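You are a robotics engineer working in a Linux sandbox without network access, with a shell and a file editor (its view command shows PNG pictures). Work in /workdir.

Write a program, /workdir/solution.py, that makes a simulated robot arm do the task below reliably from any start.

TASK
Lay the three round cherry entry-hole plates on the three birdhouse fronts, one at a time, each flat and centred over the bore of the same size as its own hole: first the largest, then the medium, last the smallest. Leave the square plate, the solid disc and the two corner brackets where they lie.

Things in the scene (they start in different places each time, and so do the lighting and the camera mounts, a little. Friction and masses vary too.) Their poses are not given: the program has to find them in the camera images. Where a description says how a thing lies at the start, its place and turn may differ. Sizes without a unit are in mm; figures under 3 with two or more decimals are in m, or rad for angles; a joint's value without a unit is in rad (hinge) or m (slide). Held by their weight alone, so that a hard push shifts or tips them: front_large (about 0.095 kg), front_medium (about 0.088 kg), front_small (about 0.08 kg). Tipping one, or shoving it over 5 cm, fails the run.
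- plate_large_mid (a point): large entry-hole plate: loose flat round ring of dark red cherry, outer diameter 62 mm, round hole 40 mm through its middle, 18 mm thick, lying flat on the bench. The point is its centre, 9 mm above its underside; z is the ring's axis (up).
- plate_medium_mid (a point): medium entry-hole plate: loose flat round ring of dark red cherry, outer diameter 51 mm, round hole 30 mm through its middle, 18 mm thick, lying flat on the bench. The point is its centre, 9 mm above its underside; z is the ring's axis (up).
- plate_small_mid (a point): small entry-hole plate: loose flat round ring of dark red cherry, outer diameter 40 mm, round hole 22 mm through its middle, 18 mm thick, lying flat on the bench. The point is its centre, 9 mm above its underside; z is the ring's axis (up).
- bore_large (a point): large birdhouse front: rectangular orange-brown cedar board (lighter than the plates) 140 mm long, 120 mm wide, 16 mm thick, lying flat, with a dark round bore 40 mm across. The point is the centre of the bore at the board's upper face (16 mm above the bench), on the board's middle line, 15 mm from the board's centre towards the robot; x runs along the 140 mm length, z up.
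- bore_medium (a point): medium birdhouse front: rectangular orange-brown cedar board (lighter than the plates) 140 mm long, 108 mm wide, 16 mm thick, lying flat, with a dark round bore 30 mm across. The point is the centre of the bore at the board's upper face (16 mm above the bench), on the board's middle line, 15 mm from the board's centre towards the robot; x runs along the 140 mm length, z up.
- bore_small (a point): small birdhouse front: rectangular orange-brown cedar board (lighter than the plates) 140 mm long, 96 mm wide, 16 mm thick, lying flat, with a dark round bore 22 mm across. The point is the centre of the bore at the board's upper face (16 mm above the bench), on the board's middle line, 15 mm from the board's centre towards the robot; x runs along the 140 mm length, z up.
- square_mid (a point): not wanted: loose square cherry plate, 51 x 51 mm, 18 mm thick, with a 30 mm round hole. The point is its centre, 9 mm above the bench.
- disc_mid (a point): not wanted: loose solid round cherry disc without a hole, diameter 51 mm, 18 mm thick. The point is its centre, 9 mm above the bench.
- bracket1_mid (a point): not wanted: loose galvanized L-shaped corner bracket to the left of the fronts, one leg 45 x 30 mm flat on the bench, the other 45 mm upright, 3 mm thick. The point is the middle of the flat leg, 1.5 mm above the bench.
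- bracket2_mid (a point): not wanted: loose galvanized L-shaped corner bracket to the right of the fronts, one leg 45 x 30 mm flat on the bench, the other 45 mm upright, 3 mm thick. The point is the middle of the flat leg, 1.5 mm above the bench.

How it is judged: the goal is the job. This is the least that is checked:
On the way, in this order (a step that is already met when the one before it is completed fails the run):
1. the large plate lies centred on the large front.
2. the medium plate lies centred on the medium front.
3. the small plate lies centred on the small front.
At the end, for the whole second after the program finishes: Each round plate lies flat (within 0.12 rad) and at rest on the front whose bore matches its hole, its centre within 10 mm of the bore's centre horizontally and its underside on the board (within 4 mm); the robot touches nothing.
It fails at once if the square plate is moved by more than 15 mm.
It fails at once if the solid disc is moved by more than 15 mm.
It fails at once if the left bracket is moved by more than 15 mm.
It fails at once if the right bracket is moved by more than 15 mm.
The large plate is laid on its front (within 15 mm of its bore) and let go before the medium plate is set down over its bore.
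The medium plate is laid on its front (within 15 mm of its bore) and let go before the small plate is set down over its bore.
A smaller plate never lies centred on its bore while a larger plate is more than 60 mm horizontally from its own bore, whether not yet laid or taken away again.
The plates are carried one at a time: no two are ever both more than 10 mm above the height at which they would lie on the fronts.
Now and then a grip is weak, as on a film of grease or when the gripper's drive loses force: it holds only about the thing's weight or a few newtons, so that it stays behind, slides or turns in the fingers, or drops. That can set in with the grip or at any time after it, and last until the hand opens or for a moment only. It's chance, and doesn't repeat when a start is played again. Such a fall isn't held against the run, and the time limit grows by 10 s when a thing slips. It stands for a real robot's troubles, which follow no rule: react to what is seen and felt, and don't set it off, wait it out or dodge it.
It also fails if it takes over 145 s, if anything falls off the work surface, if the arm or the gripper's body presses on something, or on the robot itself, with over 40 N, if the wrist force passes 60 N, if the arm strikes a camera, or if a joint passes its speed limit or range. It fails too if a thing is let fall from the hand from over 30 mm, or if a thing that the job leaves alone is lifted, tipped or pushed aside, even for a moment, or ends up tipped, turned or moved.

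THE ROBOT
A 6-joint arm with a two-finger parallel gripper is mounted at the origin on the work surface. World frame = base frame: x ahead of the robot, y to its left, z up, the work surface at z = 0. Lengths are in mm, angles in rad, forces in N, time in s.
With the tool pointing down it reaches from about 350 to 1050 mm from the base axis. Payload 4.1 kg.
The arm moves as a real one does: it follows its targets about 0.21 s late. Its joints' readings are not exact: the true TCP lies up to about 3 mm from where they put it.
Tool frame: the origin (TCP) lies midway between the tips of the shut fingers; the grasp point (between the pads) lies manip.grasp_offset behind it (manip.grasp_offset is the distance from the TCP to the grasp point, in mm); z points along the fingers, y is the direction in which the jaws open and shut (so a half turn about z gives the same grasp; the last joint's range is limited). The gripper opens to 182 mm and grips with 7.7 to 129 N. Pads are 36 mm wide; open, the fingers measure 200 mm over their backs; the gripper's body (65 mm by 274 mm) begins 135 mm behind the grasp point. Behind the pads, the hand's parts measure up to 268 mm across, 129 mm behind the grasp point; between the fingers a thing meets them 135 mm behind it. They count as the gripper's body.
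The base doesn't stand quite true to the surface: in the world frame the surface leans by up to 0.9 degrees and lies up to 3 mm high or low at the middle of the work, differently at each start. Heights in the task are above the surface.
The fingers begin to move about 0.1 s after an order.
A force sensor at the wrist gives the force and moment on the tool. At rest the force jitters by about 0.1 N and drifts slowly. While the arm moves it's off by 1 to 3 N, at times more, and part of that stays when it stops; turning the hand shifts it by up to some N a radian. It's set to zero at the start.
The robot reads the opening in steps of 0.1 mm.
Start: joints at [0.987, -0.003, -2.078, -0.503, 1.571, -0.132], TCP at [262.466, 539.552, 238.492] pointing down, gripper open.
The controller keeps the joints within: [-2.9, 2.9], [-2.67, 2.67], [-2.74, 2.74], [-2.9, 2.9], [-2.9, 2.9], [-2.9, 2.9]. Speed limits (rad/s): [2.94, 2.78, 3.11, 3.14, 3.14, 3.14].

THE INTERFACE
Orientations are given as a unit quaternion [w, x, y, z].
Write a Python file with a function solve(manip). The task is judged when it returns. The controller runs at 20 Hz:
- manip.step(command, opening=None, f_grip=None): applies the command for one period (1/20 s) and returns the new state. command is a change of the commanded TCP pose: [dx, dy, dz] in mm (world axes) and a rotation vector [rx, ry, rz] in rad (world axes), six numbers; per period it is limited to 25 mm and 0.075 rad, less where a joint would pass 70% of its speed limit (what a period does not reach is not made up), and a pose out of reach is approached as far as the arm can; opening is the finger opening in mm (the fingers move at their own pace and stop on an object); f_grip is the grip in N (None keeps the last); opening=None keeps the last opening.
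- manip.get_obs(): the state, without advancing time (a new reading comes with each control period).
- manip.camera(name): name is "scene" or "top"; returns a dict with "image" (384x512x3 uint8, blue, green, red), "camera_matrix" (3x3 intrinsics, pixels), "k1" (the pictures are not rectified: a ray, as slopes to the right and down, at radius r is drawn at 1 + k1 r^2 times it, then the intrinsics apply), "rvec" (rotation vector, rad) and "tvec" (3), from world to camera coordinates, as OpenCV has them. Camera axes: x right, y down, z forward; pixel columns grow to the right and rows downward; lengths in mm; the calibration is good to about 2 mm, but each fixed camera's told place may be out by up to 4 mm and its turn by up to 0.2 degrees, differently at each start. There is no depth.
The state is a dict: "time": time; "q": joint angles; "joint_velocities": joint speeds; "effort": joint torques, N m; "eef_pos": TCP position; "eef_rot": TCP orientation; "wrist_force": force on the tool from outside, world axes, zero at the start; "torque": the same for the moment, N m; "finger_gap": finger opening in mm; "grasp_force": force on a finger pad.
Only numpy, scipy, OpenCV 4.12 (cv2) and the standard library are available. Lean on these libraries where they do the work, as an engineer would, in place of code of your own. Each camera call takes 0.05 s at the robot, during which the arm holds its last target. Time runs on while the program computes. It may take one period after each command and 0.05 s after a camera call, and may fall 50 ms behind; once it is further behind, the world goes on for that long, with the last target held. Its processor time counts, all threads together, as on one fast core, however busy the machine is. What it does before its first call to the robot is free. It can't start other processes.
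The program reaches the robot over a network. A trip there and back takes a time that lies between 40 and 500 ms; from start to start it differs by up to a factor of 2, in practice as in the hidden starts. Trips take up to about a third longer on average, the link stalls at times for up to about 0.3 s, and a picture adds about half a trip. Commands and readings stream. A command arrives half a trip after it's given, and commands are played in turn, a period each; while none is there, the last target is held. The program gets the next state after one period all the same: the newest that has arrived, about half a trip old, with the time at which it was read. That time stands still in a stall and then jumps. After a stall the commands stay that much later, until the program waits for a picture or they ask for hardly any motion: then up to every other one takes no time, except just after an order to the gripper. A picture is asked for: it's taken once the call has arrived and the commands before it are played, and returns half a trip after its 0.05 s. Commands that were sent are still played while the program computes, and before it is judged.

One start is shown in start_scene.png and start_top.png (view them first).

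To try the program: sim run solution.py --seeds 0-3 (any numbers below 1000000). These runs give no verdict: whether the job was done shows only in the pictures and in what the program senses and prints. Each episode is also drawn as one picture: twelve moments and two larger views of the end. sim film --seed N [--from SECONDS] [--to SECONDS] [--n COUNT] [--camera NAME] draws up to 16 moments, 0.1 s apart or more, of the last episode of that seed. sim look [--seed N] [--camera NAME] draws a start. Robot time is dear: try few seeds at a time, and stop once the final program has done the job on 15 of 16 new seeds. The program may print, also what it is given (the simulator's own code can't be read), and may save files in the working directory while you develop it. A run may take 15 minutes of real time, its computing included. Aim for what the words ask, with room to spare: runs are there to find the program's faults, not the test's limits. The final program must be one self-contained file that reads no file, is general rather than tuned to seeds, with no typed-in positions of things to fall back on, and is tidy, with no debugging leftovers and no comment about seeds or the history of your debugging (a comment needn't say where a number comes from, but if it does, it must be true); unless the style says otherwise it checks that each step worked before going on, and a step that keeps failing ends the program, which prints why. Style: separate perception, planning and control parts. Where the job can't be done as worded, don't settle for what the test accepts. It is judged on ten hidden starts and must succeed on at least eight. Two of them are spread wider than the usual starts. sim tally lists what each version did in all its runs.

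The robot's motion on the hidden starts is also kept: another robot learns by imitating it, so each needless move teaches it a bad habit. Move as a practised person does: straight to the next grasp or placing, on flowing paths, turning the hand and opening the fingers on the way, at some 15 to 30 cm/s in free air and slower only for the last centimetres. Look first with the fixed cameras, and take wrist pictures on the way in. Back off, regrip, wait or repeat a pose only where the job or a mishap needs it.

View /workdir/start_scene.png

View /workdir/start_top.png

```bash
cd /workdir; ls -la; sim --help; sim run --help; sim look --help; nproc; python3 -V
```

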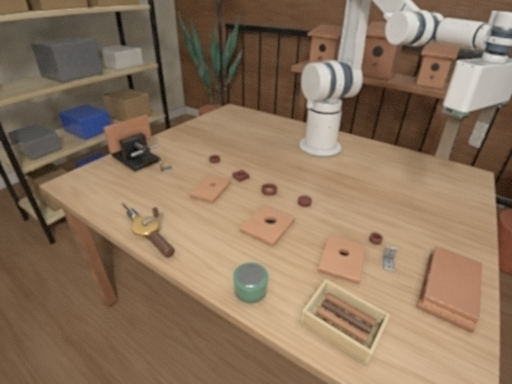

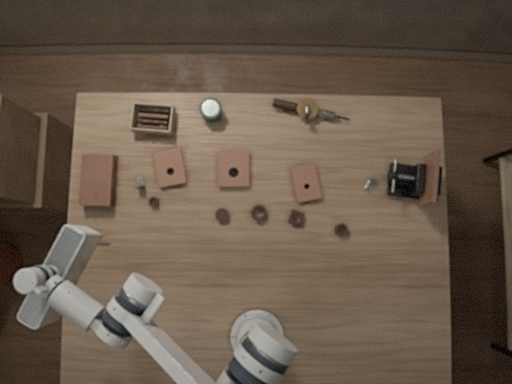

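```text
total 536
drwxr-xr-x  3 agent agent   4096 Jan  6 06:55 .
drwxr-xr-x 23 root  root    4096 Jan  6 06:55 ..
drwxr-xr-x  2 agent agent   4096 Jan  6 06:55 pics
-rw-r--r--  1 agent agent 258367 Jan  1  1970 start_scene.png
-rw-r--r--  1 agent agent 272720 Jan  1  1970 start_top.png
usage: sim [-h] {run,look,film,tally} ...

positional arguments:
  {run,look,film,tally}

options:
  -h, --help            show this help message and exit
usage: sim run [-h] [--seeds SEEDS] [--film] program

positional arguments:
  program

options:
  -h, --help     show this help message and exit
  --seeds SEEDS
  --film
usage: sim look [-h] [--seed SEED] [--camera CAMERA]

options:
  -h, --help       show this help message and exit
  --seed SEED
  --camera CAMERA
4
Python 3.13.15
```

```bash
cd /workdir; mkdir -p data; cat > grab.py <<'E'
import numpy as np, pickle, os, time
def solve(manip):
    o=manip.get_obs(); print(o, manip.grasp_offset, [a for a in dir(manip) if not a.startswith('_')])
    d={'obs':o,'top':[],'scene':[]}
    for i in range(3):
        for n in ('top','scene'):
            d[n].append(manip.camera(n)); print(n, manip.get_obs()['time'])
    for n in ('top','scene'):
        print({k:v for k,v in d[n][0].items() if k!='image'})
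    k=len(os.listdir('/workdir/data'))
    pickle.dump(d,open('/workdir/data/s%d_%d.pkl'%(k,os.getpid()),'wb'))
E
time sim run grab.py --seeds 0; ls data pics; sim tally; time sim look --seed 1 --camera top
```

```text
seed 0: ran (4.48 s)
  peaks (forces smoothed over 0.04 s; joint_speed as a share of its limit): {'wrist_N': 0.03, 'joint_speed': 0.0}
  printed:
    {'time': 0.0, 'q': array([ 0.98648686, -0.00296   , -2.078326  , -0.50315818,  1.57080362,
           -0.13153822]), 'joint_velocities': array([ 0.00119755, -0.00072157, -0.00248138, -0.00094811, -0.00199868,
           -0.00011024]), 'effort': array([-6.20642159e-02, -4.01687752e+01,  3.71388125e+01, -6.47204482e+00,
           -2.06299174e-02,  9.61589457e-03]), 'eef_pos': array([262.21418362, 539.16003703, 237.78138824]), 'eef_rot': array([ 2.89265049e-04,  8.47779012e-01,  5.30349177e-01, -6.43751544e-04]), 'wrist_force': array([0., 0., 0.]), 'torque': array([-4.95534687e-05, -6.97233136e-04,  4.21763575e-04]), 'grasp_force': 0.0, 'finger_gap': 182.115} 11.5 ['Unreachable', 'camera', 'get_obs', 'grasp_offset', 'step']
    top 0.3583
    scene 0.85
    top 1.4
    scene 1.9583
    top 2.475
    scene 3.0
    {'camera_matrix': array([[383.30321369,   0.        , 253.86284553],
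           [  0.        , 383.30321369, 193.05350293],
           [  0.        ,   0.        ,   1.        ]]), 'k1': -0.07679092074247, 'rvec': array([ 2.149501  , -2.16315836,  0.1225873 ]), 'tvec': array([-9.49206399e-01,  5.52054219e+02,  1.40309253e+03])}
    {'camera_matrix': array([[296.56040519,   0.        , 257.76612831],
           [  0.        , 296.56040519, 188.96979296],
           [  0.        ,   0.        ,   1.        ]]), 'k1': -0.06860621268934786, 'rvec': array([ 1.17699047,  2.17396069, -1.0794162 ]), 'tvec': array([ 281.2487947 , -240.3972899 , 1421.64636652])}
1 run
data:
s0_891.pkl

pics:
version 1, grab.py: 1 runs, on seeds 0; peak wrist force 0 N, highest fall 0 mm, largest shift of a thing to be left alone 0 mm
The program as it stands hasn't run.
picture: /workdir/pics/look_1.png

real	0m22.707s
user	0m0.060s
sys	0m0.013s

real	0m5.691s
user	0m0.045s
sys	0m0.024s
```

```bash
cd /workdir; sed -i 's/range(3)/range(2)/' grab.py; sim run grab.py --seeds 1-5 | grep -v -e joint_vel -e '^ *-' ; ls -lt data pics; python3 -c "
import cv2;print(cv2.imread('pics/look_1.png').shape)"
```

View /workdir/pics/look_1.png

```text
seed 1: ran (3.63 s)
  peaks (forces smoothed over 0.04 s; joint_speed as a share of its limit): {'wrist_N': 0.02, 'joint_speed': 0.0}
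  printed:
    {'time': 0.0, 'q': array([ 0.98651075, -0.00295185, -2.07835523, -0.50317649,  1.57081138,
            0.00210058]), 'effort': array([-3.43479411e-01, -2.81811401e+01,  2.87846639e+01, -6.49837564e+00,
    top 0.3917
    scene 0.925
    top 1.5583
    scene 2.1417
    {'camera_matrix': array([[383.30321369,   0.        , 253.86284553],
           [  0.        , 383.30321369, 193.05350293],
           [  0.        ,   0.        ,   1.        ]]), 'k1': -0.07679092074247, 'rvec': array([ 2.13986347, -2.18361947,  0.12388028]), 'tvec': array([  20.1691383 ,  550.05633238, 1427.38708887])}
    {'camera_matrix': array([[296.56040519,   0.        , 257.76612831],
           [  0.        , 296.56040519, 188.96979296],
           [  0.        ,   0.        ,   1.        ]]), 'k1': -0.06860621268934786, 'rvec': array([ 1.19610346,  2.12069482, -1.09704564]), 'tvec': array([ 257.47865246, -242.26183972, 1405.96719201])}
seed 2: ran (3.03 s)
  peaks (forces smoothed over 0.04 s; joint_speed as a share of its limit): {'wrist_N': 0.03, 'joint_speed': 0.0}
  printed:
    {'time': 0.0, 'q': array([ 0.98652706, -0.00294112, -2.0783383 , -0.50315854,  1.57078862,
    top 0.2917
    scene 0.7167
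    top 1.175
    scene 1.6083
    {'camera_matrix': array([[383.30321369,   0.        , 253.86284553],
           [  0.        , 383.30321369, 193.05350293],
           [  0.        ,   0.        ,   1.        ]]), 'k1': -0.07679092074247, 'rvec': array([ 2.17788903, -2.14424182,  0.14863198]), 'tvec': array([ -11.90944678,  554.07068557, 1422.76960718])}
    {'camera_matrix': array([[296.56040519,   0.        , 257.76612831],
           [  0.        , 296.56040519, 188.96979296],
           [  0.        ,   0.        ,   1.        ]]), 'k1': -0.06860621268934786, 'rvec': array([ 1.196981  ,  2.16699503, -1.11118004]), 'tvec': array([ 302.0908687 , -252.04657072, 1426.55025263])}
seed 3: ran (3.23 s, 0.07 s of it while the program computed)
  peaks (forces smoothed over 0.04 s; joint_speed as a share of its limit): {'wrist_N': 0.04, 'joint_speed': 0.0}
  printed:
    {'time': 0.0, 'q': array([ 0.98650166, -0.00294348, -2.07835562, -0.50316084,  1.5708252 ,
            2.67121309e-02, -3.57672937e-03]), 'eef_pos': array([262.19178963, 539.15445759, 237.75451868]), 'eef_rot': array([ 2.88477142e-04,  8.47785061e-01,  5.30339476e-01, -6.67998633e-04]), 'wrist_force': array([0., 0., 0.]), 'torque': array([-0.00636198,  0.00099646,  0.0048499 ]), 'grasp_force': 0.0, 'finger_gap': 182.115} 11.5 ['Unreachable', 'camera', 'get_obs', 'grasp_offset', 'step']
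    top 0.4
    scene 0.8667
    top 1.3167
    scene 1.7667
    {'camera_matrix': array([[383.30321369,   0.        , 253.86284553],
           [  0.        , 383.30321369, 193.05350293],
           [  0.        ,   0.        ,   1.        ]]), 'k1': -0.07679092074247, 'rvec': array([ 2.18132101, -2.13218192,  0.11130089]), 'tvec': array([   9.86604078,  532.27076043, 1427.09834478])}
    {'camera_matrix': array([[296.56040519,   0.        , 257.76612831],
           [  0.        , 296.56040519, 188.96979296],
           [  0.        ,   0.        ,   1.        ]]), 'k1': -0.06860621268934786, 'rvec': array([ 1.20796379,  2.17084706, -1.09255072]), 'tvec': array([ 295.24162184, -259.13605844, 1417.14098457])}
seed 4: ran (4.34 s)
  peaks (forces smoothed over 0.04 s; joint_speed as a share of its limit): {'wrist_N': 0.04, 'joint_speed': 0.0}
  printed:
    {'time': 0.0, 'q': array([ 0.98651261, -0.00295072, -2.07834878, -0.50314638,  1.57081276,
            0.00069452]), 'effort': array([-2.40514729e-01, -3.95013881e+01,  2.87609329e+01, -6.49383629e+00,
    top 0.5167
    scene 1.2583
    top 2.0833
    scene 2.8083
    {'camera_matrix': array([[383.30321369,   0.        , 253.86284553],
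           [  0.        , 383.30321369, 193.05350293],
           [  0.        ,   0.        ,   1.        ]]), 'k1': -0.07679092074247, 'rvec': array([ 2.16845069, -2.14107095,  0.12070062]), 'tvec': array([   7.02116884,  554.92952927, 1431.42874302])}
    {'camera_matrix': array([[296.56040519,   0.        , 257.76612831],
           [  0.        , 296.56040519, 188.96979296],
           [  0.        ,   0.        ,   1.        ]]), 'k1': -0.06860621268934786, 'rvec': array([ 1.19853412,  2.12121998, -1.12331078]), 'tvec': array([ 251.9110268 , -225.30315859, 1444.6299908 ])}
seed 5: ran (3.58 s)
  peaks (forces smoothed over 0.04 s; joint_speed as a share of its limit): {'wrist_N': 0.04, 'joint_speed': 0.0}
  printed:
    {'time': 0.0, 'q': array([ 0.98651368, -0.00295967, -2.07834768, -0.50318798,  1.57081693,
            7.54058771e-04, -3.33112309e-05]), 'effort': array([-9.80908650e-02, -4.04828731e+01,  3.70355962e+01, -6.44490247e+00,
    top 0.3583
    scene 0.925
    top 1.5167
    scene 2.0917
    {'camera_matrix': array([[383.30321369,   0.        , 253.86284553],
           [  0.        , 383.30321369, 193.05350293],
           [  0.        ,   0.        ,   1.        ]]), 'k1': -0.07679092074247, 'rvec': array([ 2.14618056, -2.17812924,  0.12704794]), 'tvec': array([   7.05899069,  541.38776278, 1416.56855392])}
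    {'camera_matrix': array([[296.56040519,   0.        , 257.76612831],
           [  0.        , 296.56040519, 188.96979296],
           [  0.        ,   0.        ,   1.        ]]), 'k1': -0.06860621268934786, 'rvec': array([ 1.14560288,  2.17504041, -1.08204281]), 'tvec': array([ 306.03772551, -228.38347965, 1411.28628852])}
5 run
data:
total 15000
-rw-r--r-- 1 agent agent 2361245 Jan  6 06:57 s5_1808.pkl
-rw-r--r-- 1 agent agent 2361245 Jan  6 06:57 s4_1250.pkl
-rw-r--r-- 1 agent agent 2361245 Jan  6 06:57 s3_1246.pkl
-rw-r--r-- 1 agent agent 2361245 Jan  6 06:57 s2_1247.pkl
-rw-r--r-- 1 agent agent 2361245 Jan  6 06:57 s1_1248.pkl
-rw-r--r-- 1 agent agent 3541459 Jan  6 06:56 s0_891.pkl

pics:
total 260
-rw-r--r-- 1 agent agent 265785 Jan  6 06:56 look_1.png
(384, 512, 3)
```

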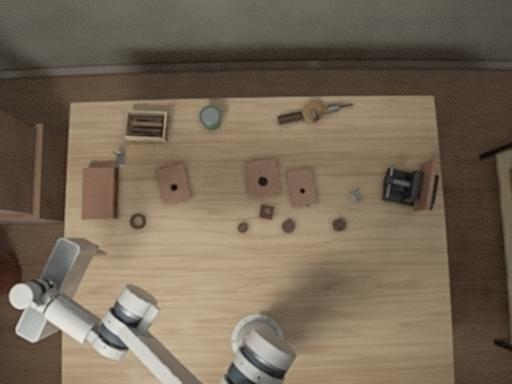

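```bash
cd /workdir; cat > v.py <<'E'
import pickle,glob,cv2,numpy as np
rows=[];rs=[]
for f in sorted(glob.glob('data/s*.pkl')):
    d=pickle.load(open(f,'rb'))
    rows.append(cv2.resize(d['top'][0]['image'][135:255,100:400],None,fx=5,fy=5,interpolation=cv2.INTER_CUBIC))
    rs.append(cv2.resize(d['scene'][0]['image'][140:290,140:440],None,fx=5,fy=5,interpolation=cv2.INTER_CUBIC))
    for n in('top','scene'):
        c=d[n][0];R=cv2.Rodrigues(c['rvec'])[0];print(f,n,(-R.T@c['tvec']).round(),np.std(d[n][0]['image'].astype(float)-d[n][1]['image'])/1.41)
cv2.imwrite('pics/a.png',np.vstack(rows[:3]));cv2.imwrite('pics/b.png',np.vstack(rows[3:]));cv2.imwrite('pics/c.png',np.vstack(rs[:2]))
E
python3 v.py
```

View /workdir/pics/a.png

View /workdir/pics/b.png

View /workdir/pics/c.png

```text
data/s0_891.pkl top [ 380.  -13. 1459.] 2.6357709726538165
data/s0_891.pkl scene [1236.  449.  654.] 1.604888333527414
data/s1_1248.pkl top [ 383.   10. 1481.] 2.5592975212222036
data/s1_1248.pkl scene [1245.  433.  602.] 1.5841751993588635
data/s2_1247.pkl top [ 365.    3. 1479.] 3.0264901839118385
data/s2_1247.pkl scene [1245.  441.  647.] 1.5490358097058654
data/s3_1246.pkl top [ 370.   11. 1481.] 2.9777476721214637
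data/s3_1246.pkl scene [1254.  453.  642.] 1.5693238363593387
data/s4_1250.pkl top [ 378.   -0. 1488.] 2.598651317979599
data/s4_1250.pkl scene [1258.  471.  630.] 1.6697620331931275
data/s5_1808.pkl top [ 374.    2. 1470.] 2.8256853008773914
data/s5_1808.pkl scene [1242.  433.  639.] 1.7520215884481702
```

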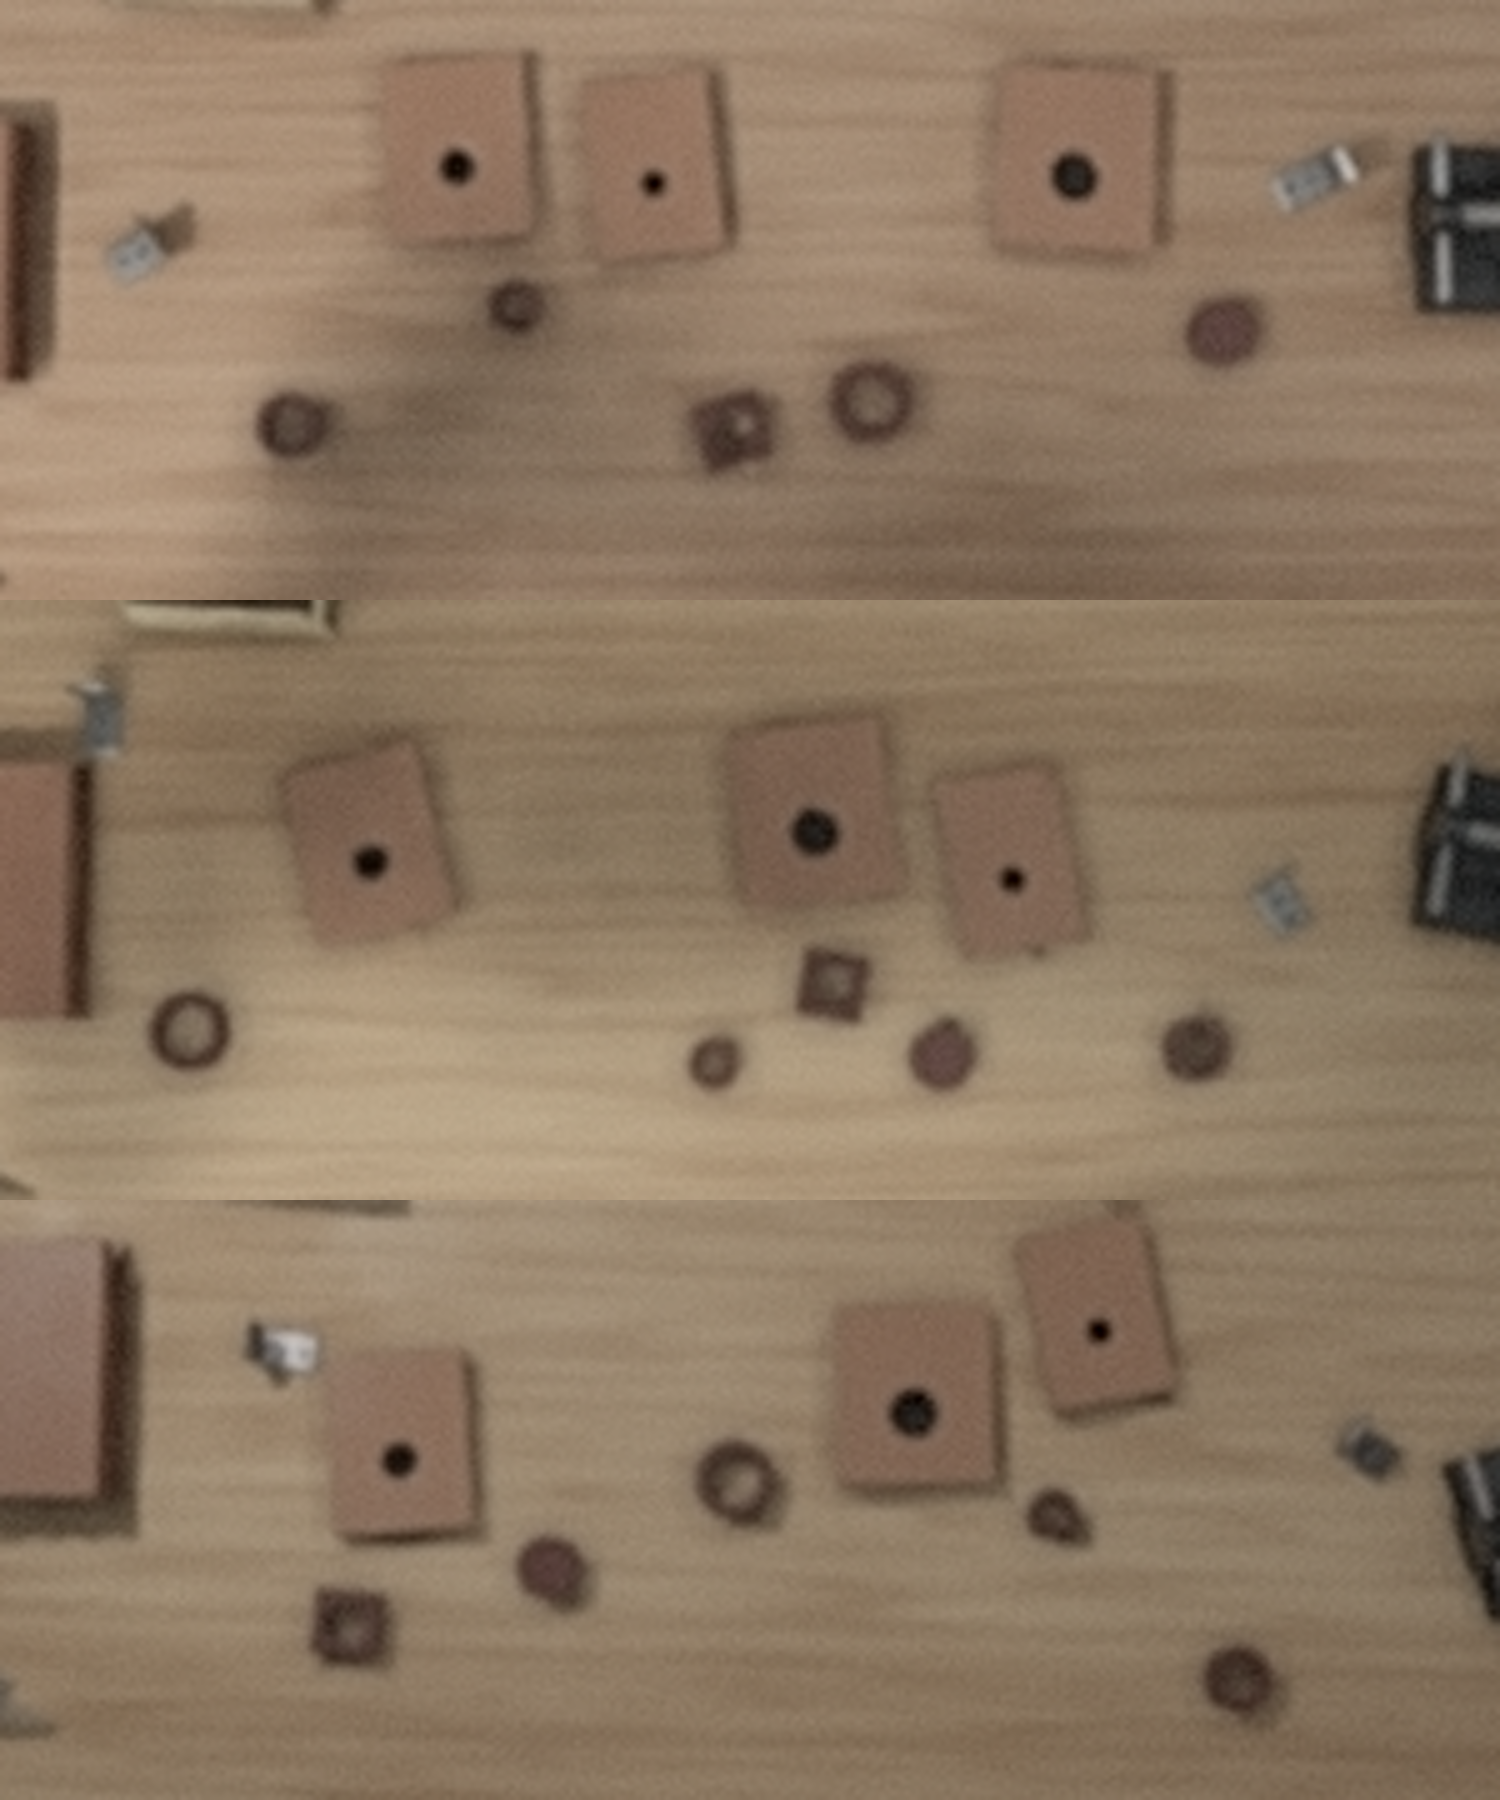

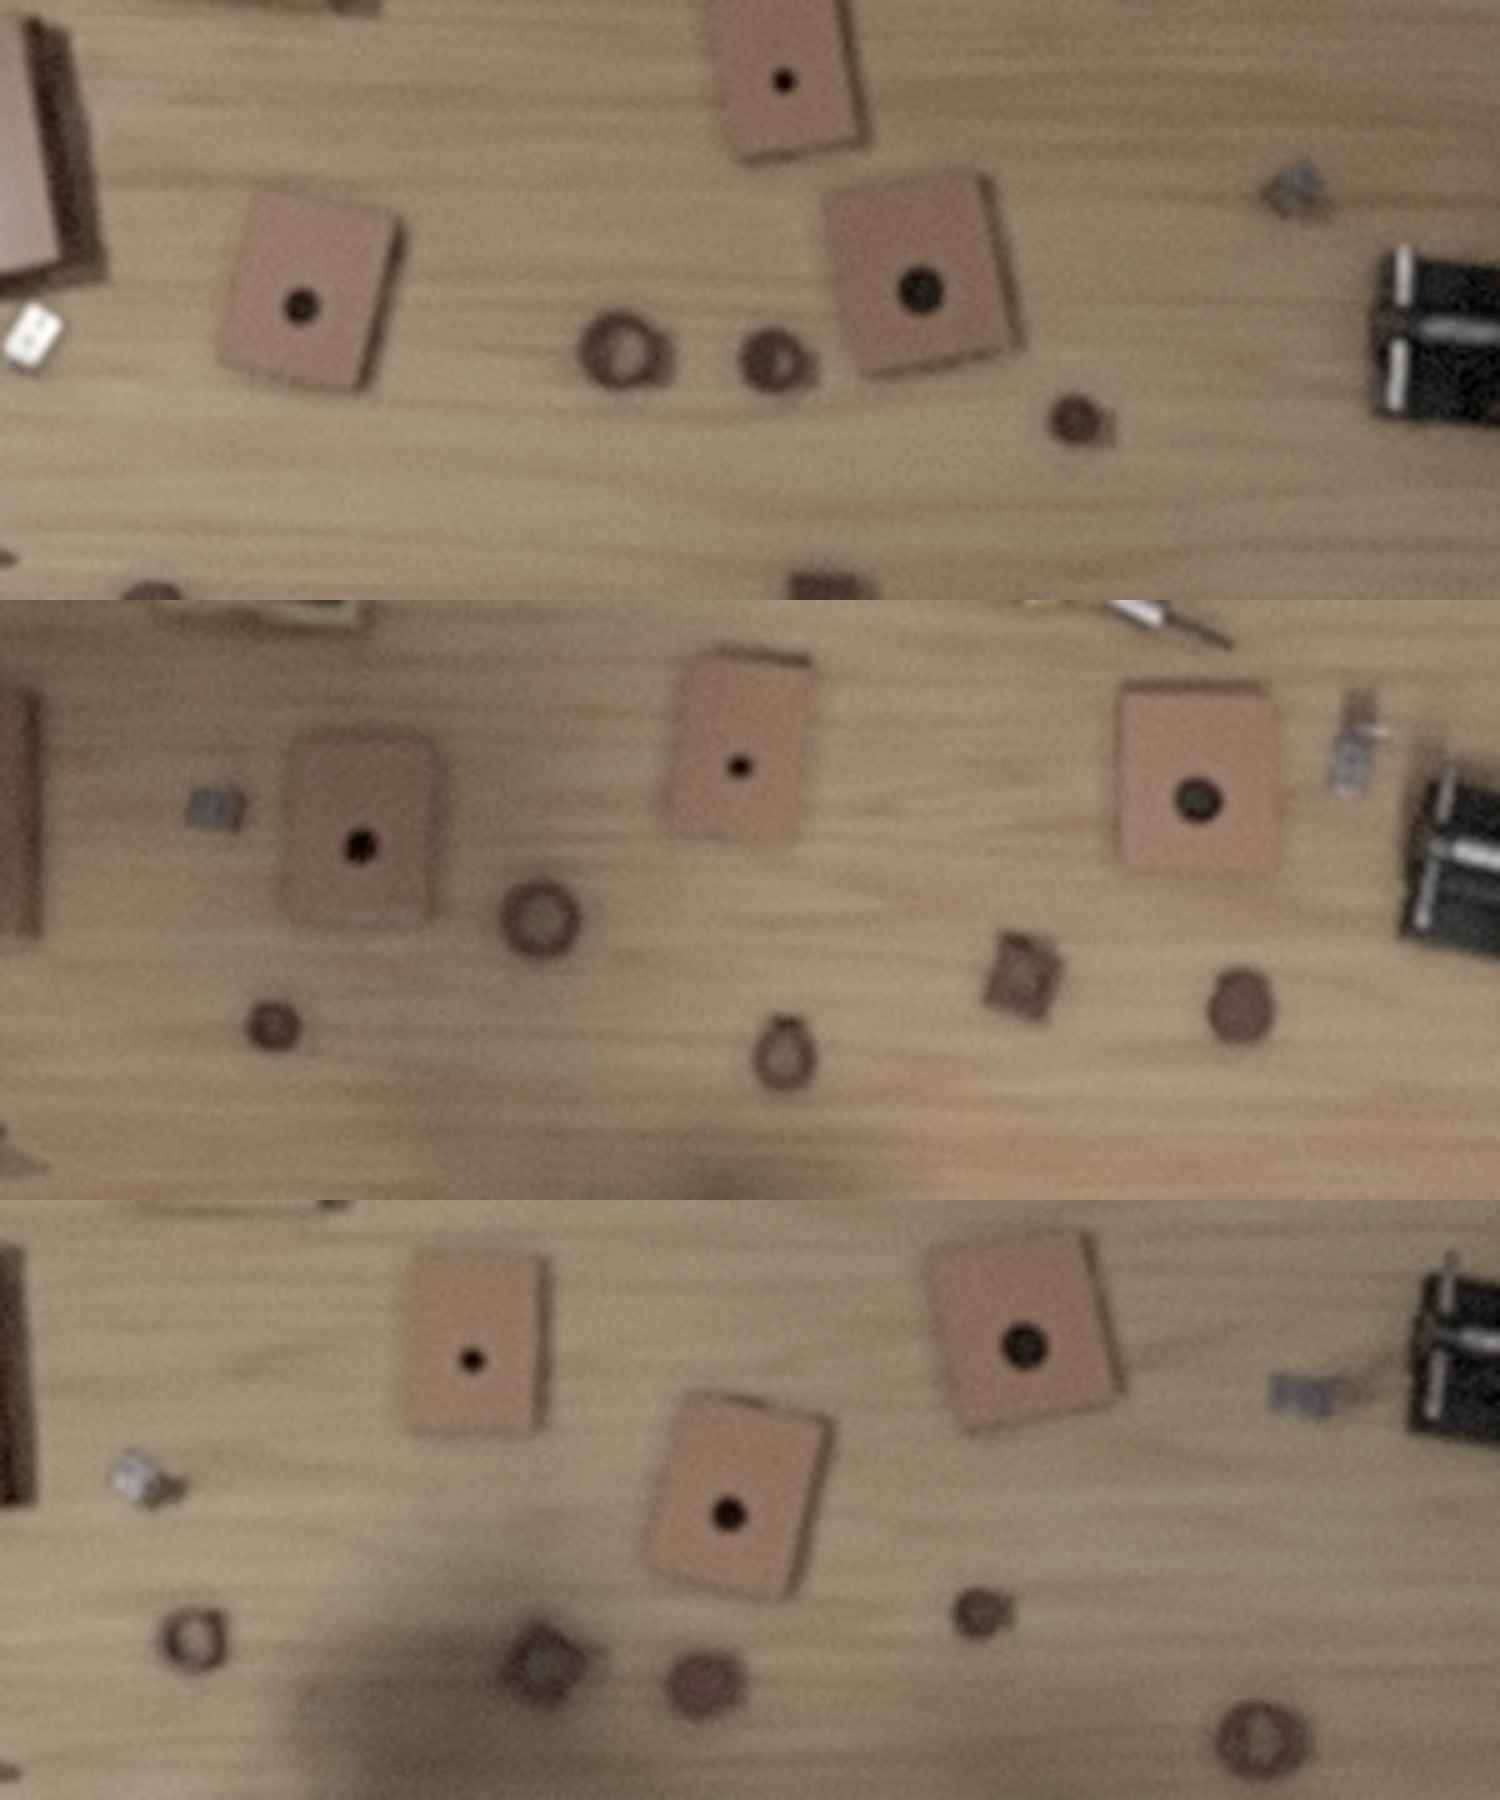

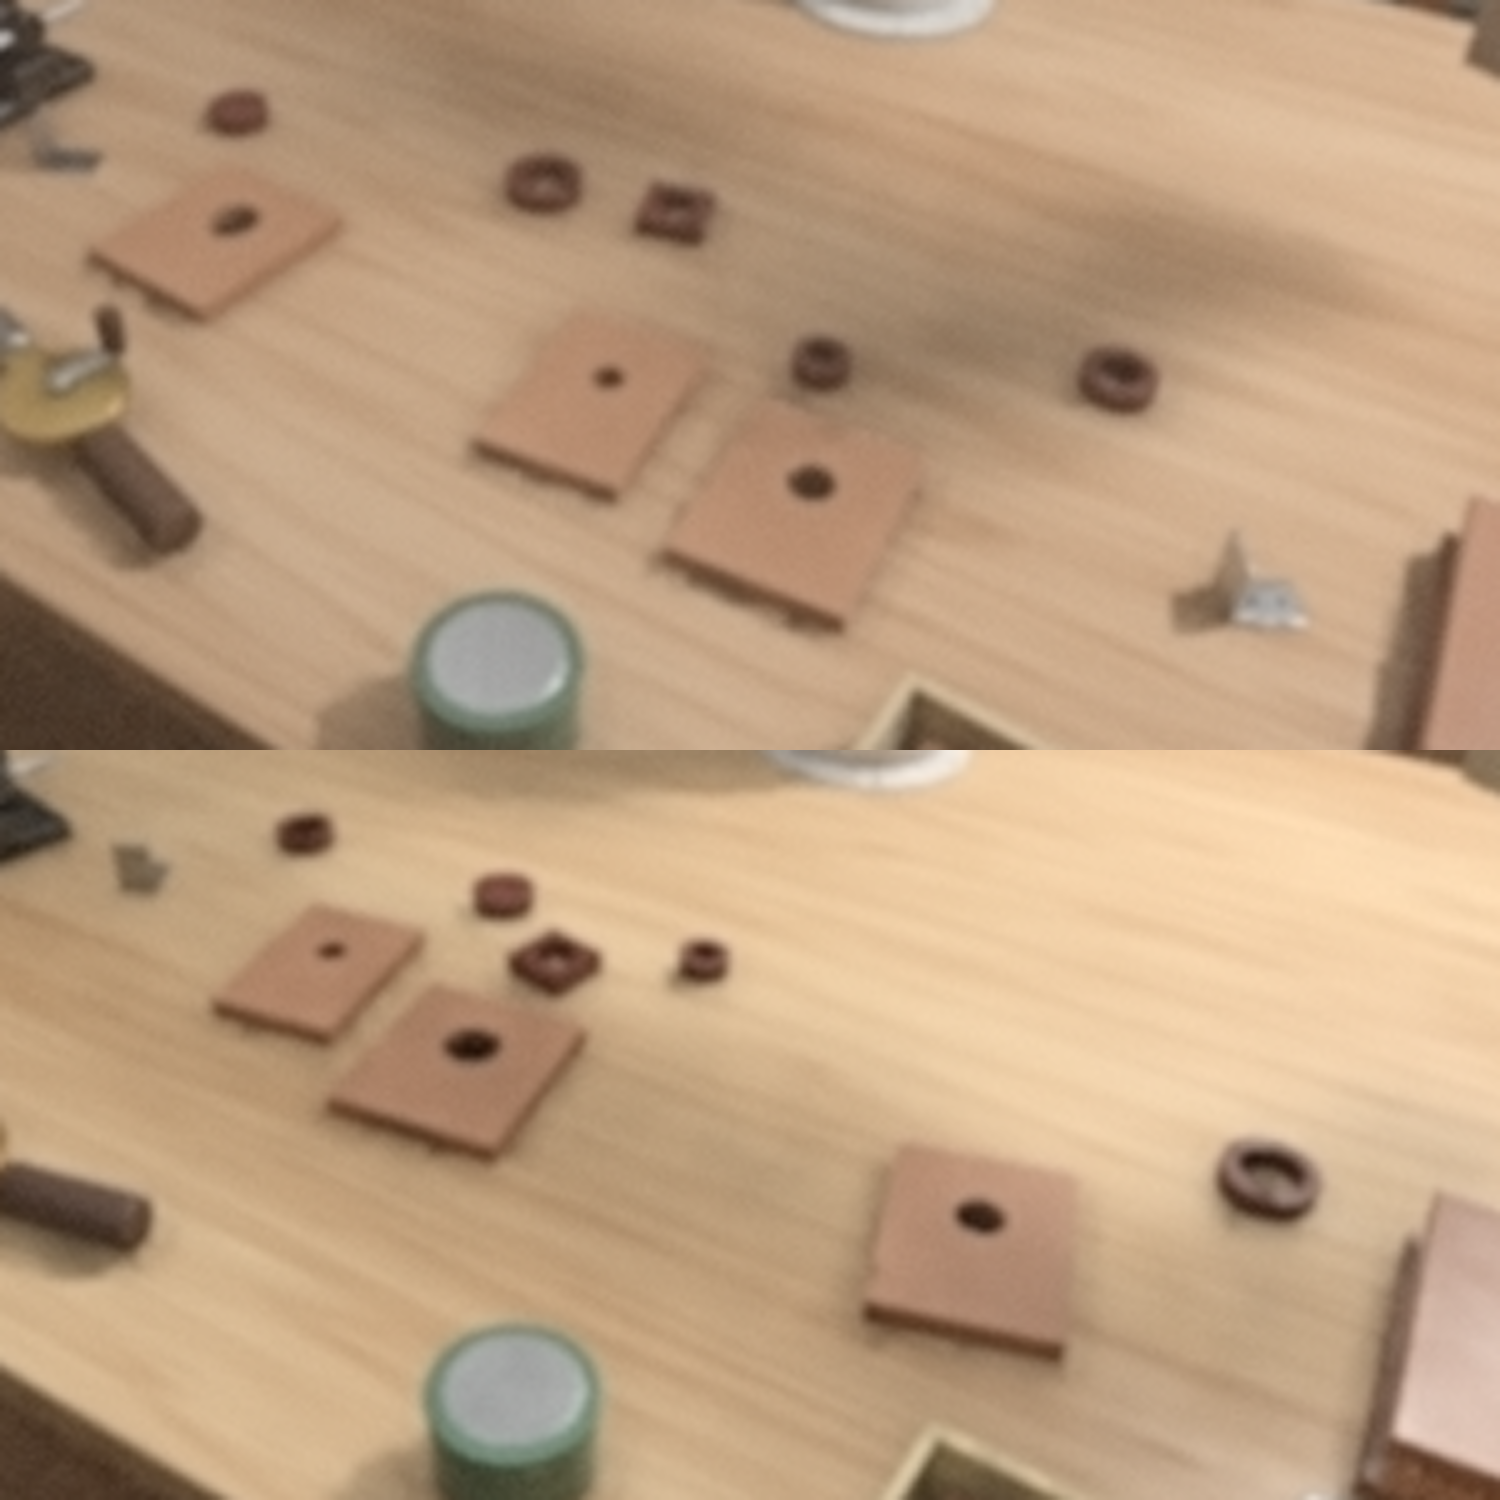

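```bash
cd /workdir; cat > v2.py <<'E'
import pickle,glob,cv2,numpy as np
rows=[];rs=[]
for f in sorted(glob.glob('data/s*.pkl')):
    d=pickle.load(open(f,'rb'))
    for n,sl,out in (('top',np.s_[135:275,100:400],rows),('scene',np.s_[140:290,140:440],rs)):
        im=d[n][0]['image'][sl].astype(np.float32)
        t=np.median(im.reshape(-1,3),0); print(f,n,t)
        w=im/t
        a=w[...,2]-w[...,1]; b=w[...,0]-w[...,1]
        o=np.hstack([a,b])*600+100
        out.append(cv2.resize(np.clip(o,0,255).astype(np.uint8),None,fx=3,fy=3,interpolation=cv2.INTER_NEAREST))
cv2.imwrite('pics/a.png',np.vstack([rows[i] for i in (0,3,5)]));cv2.imwrite('pics/c.png',np.vstack([rs[i] for i in (0,3,5)]))
d=pickle.load(open('data/s1_1248.pkl','rb'))
cv2.imwrite('pics/b.png',np.hstack([cv2.resize(d['top'][0]['image'][284:384,200:320],None,fx=6,fy=6,interpolation=cv2.INTER_CUBIC),cv2.resize(d['scene'][0]['image'][80:180,250:370],None,fx=6,fy=6,interpolation=cv2.INTER_CUBIC)]))
E
python3 v2.py
```

View /workdir/pics/a.png

View /workdir/pics/c.png

View /workdir/pics/b.png

```text
data/s0_891.pkl top [ 99. 119. 145.]
data/s0_891.pkl scene [125. 154. 186.]
data/s1_1248.pkl top [ 98. 122. 141.]
data/s1_1248.pkl scene [134. 168. 198.]
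data/s2_1247.pkl top [ 97. 119. 139.]
data/s2_1247.pkl scene [133. 171. 202.]
data/s3_1246.pkl top [100. 122. 143.]
data/s3_1246.pkl scene [128. 166. 201.]
data/s4_1250.pkl top [100. 122. 145.]
data/s4_1250.pkl scene [126. 155. 184.]
data/s5_1808.pkl top [ 98. 120. 138.]
data/s5_1808.pkl scene [132. 166. 193.]
```

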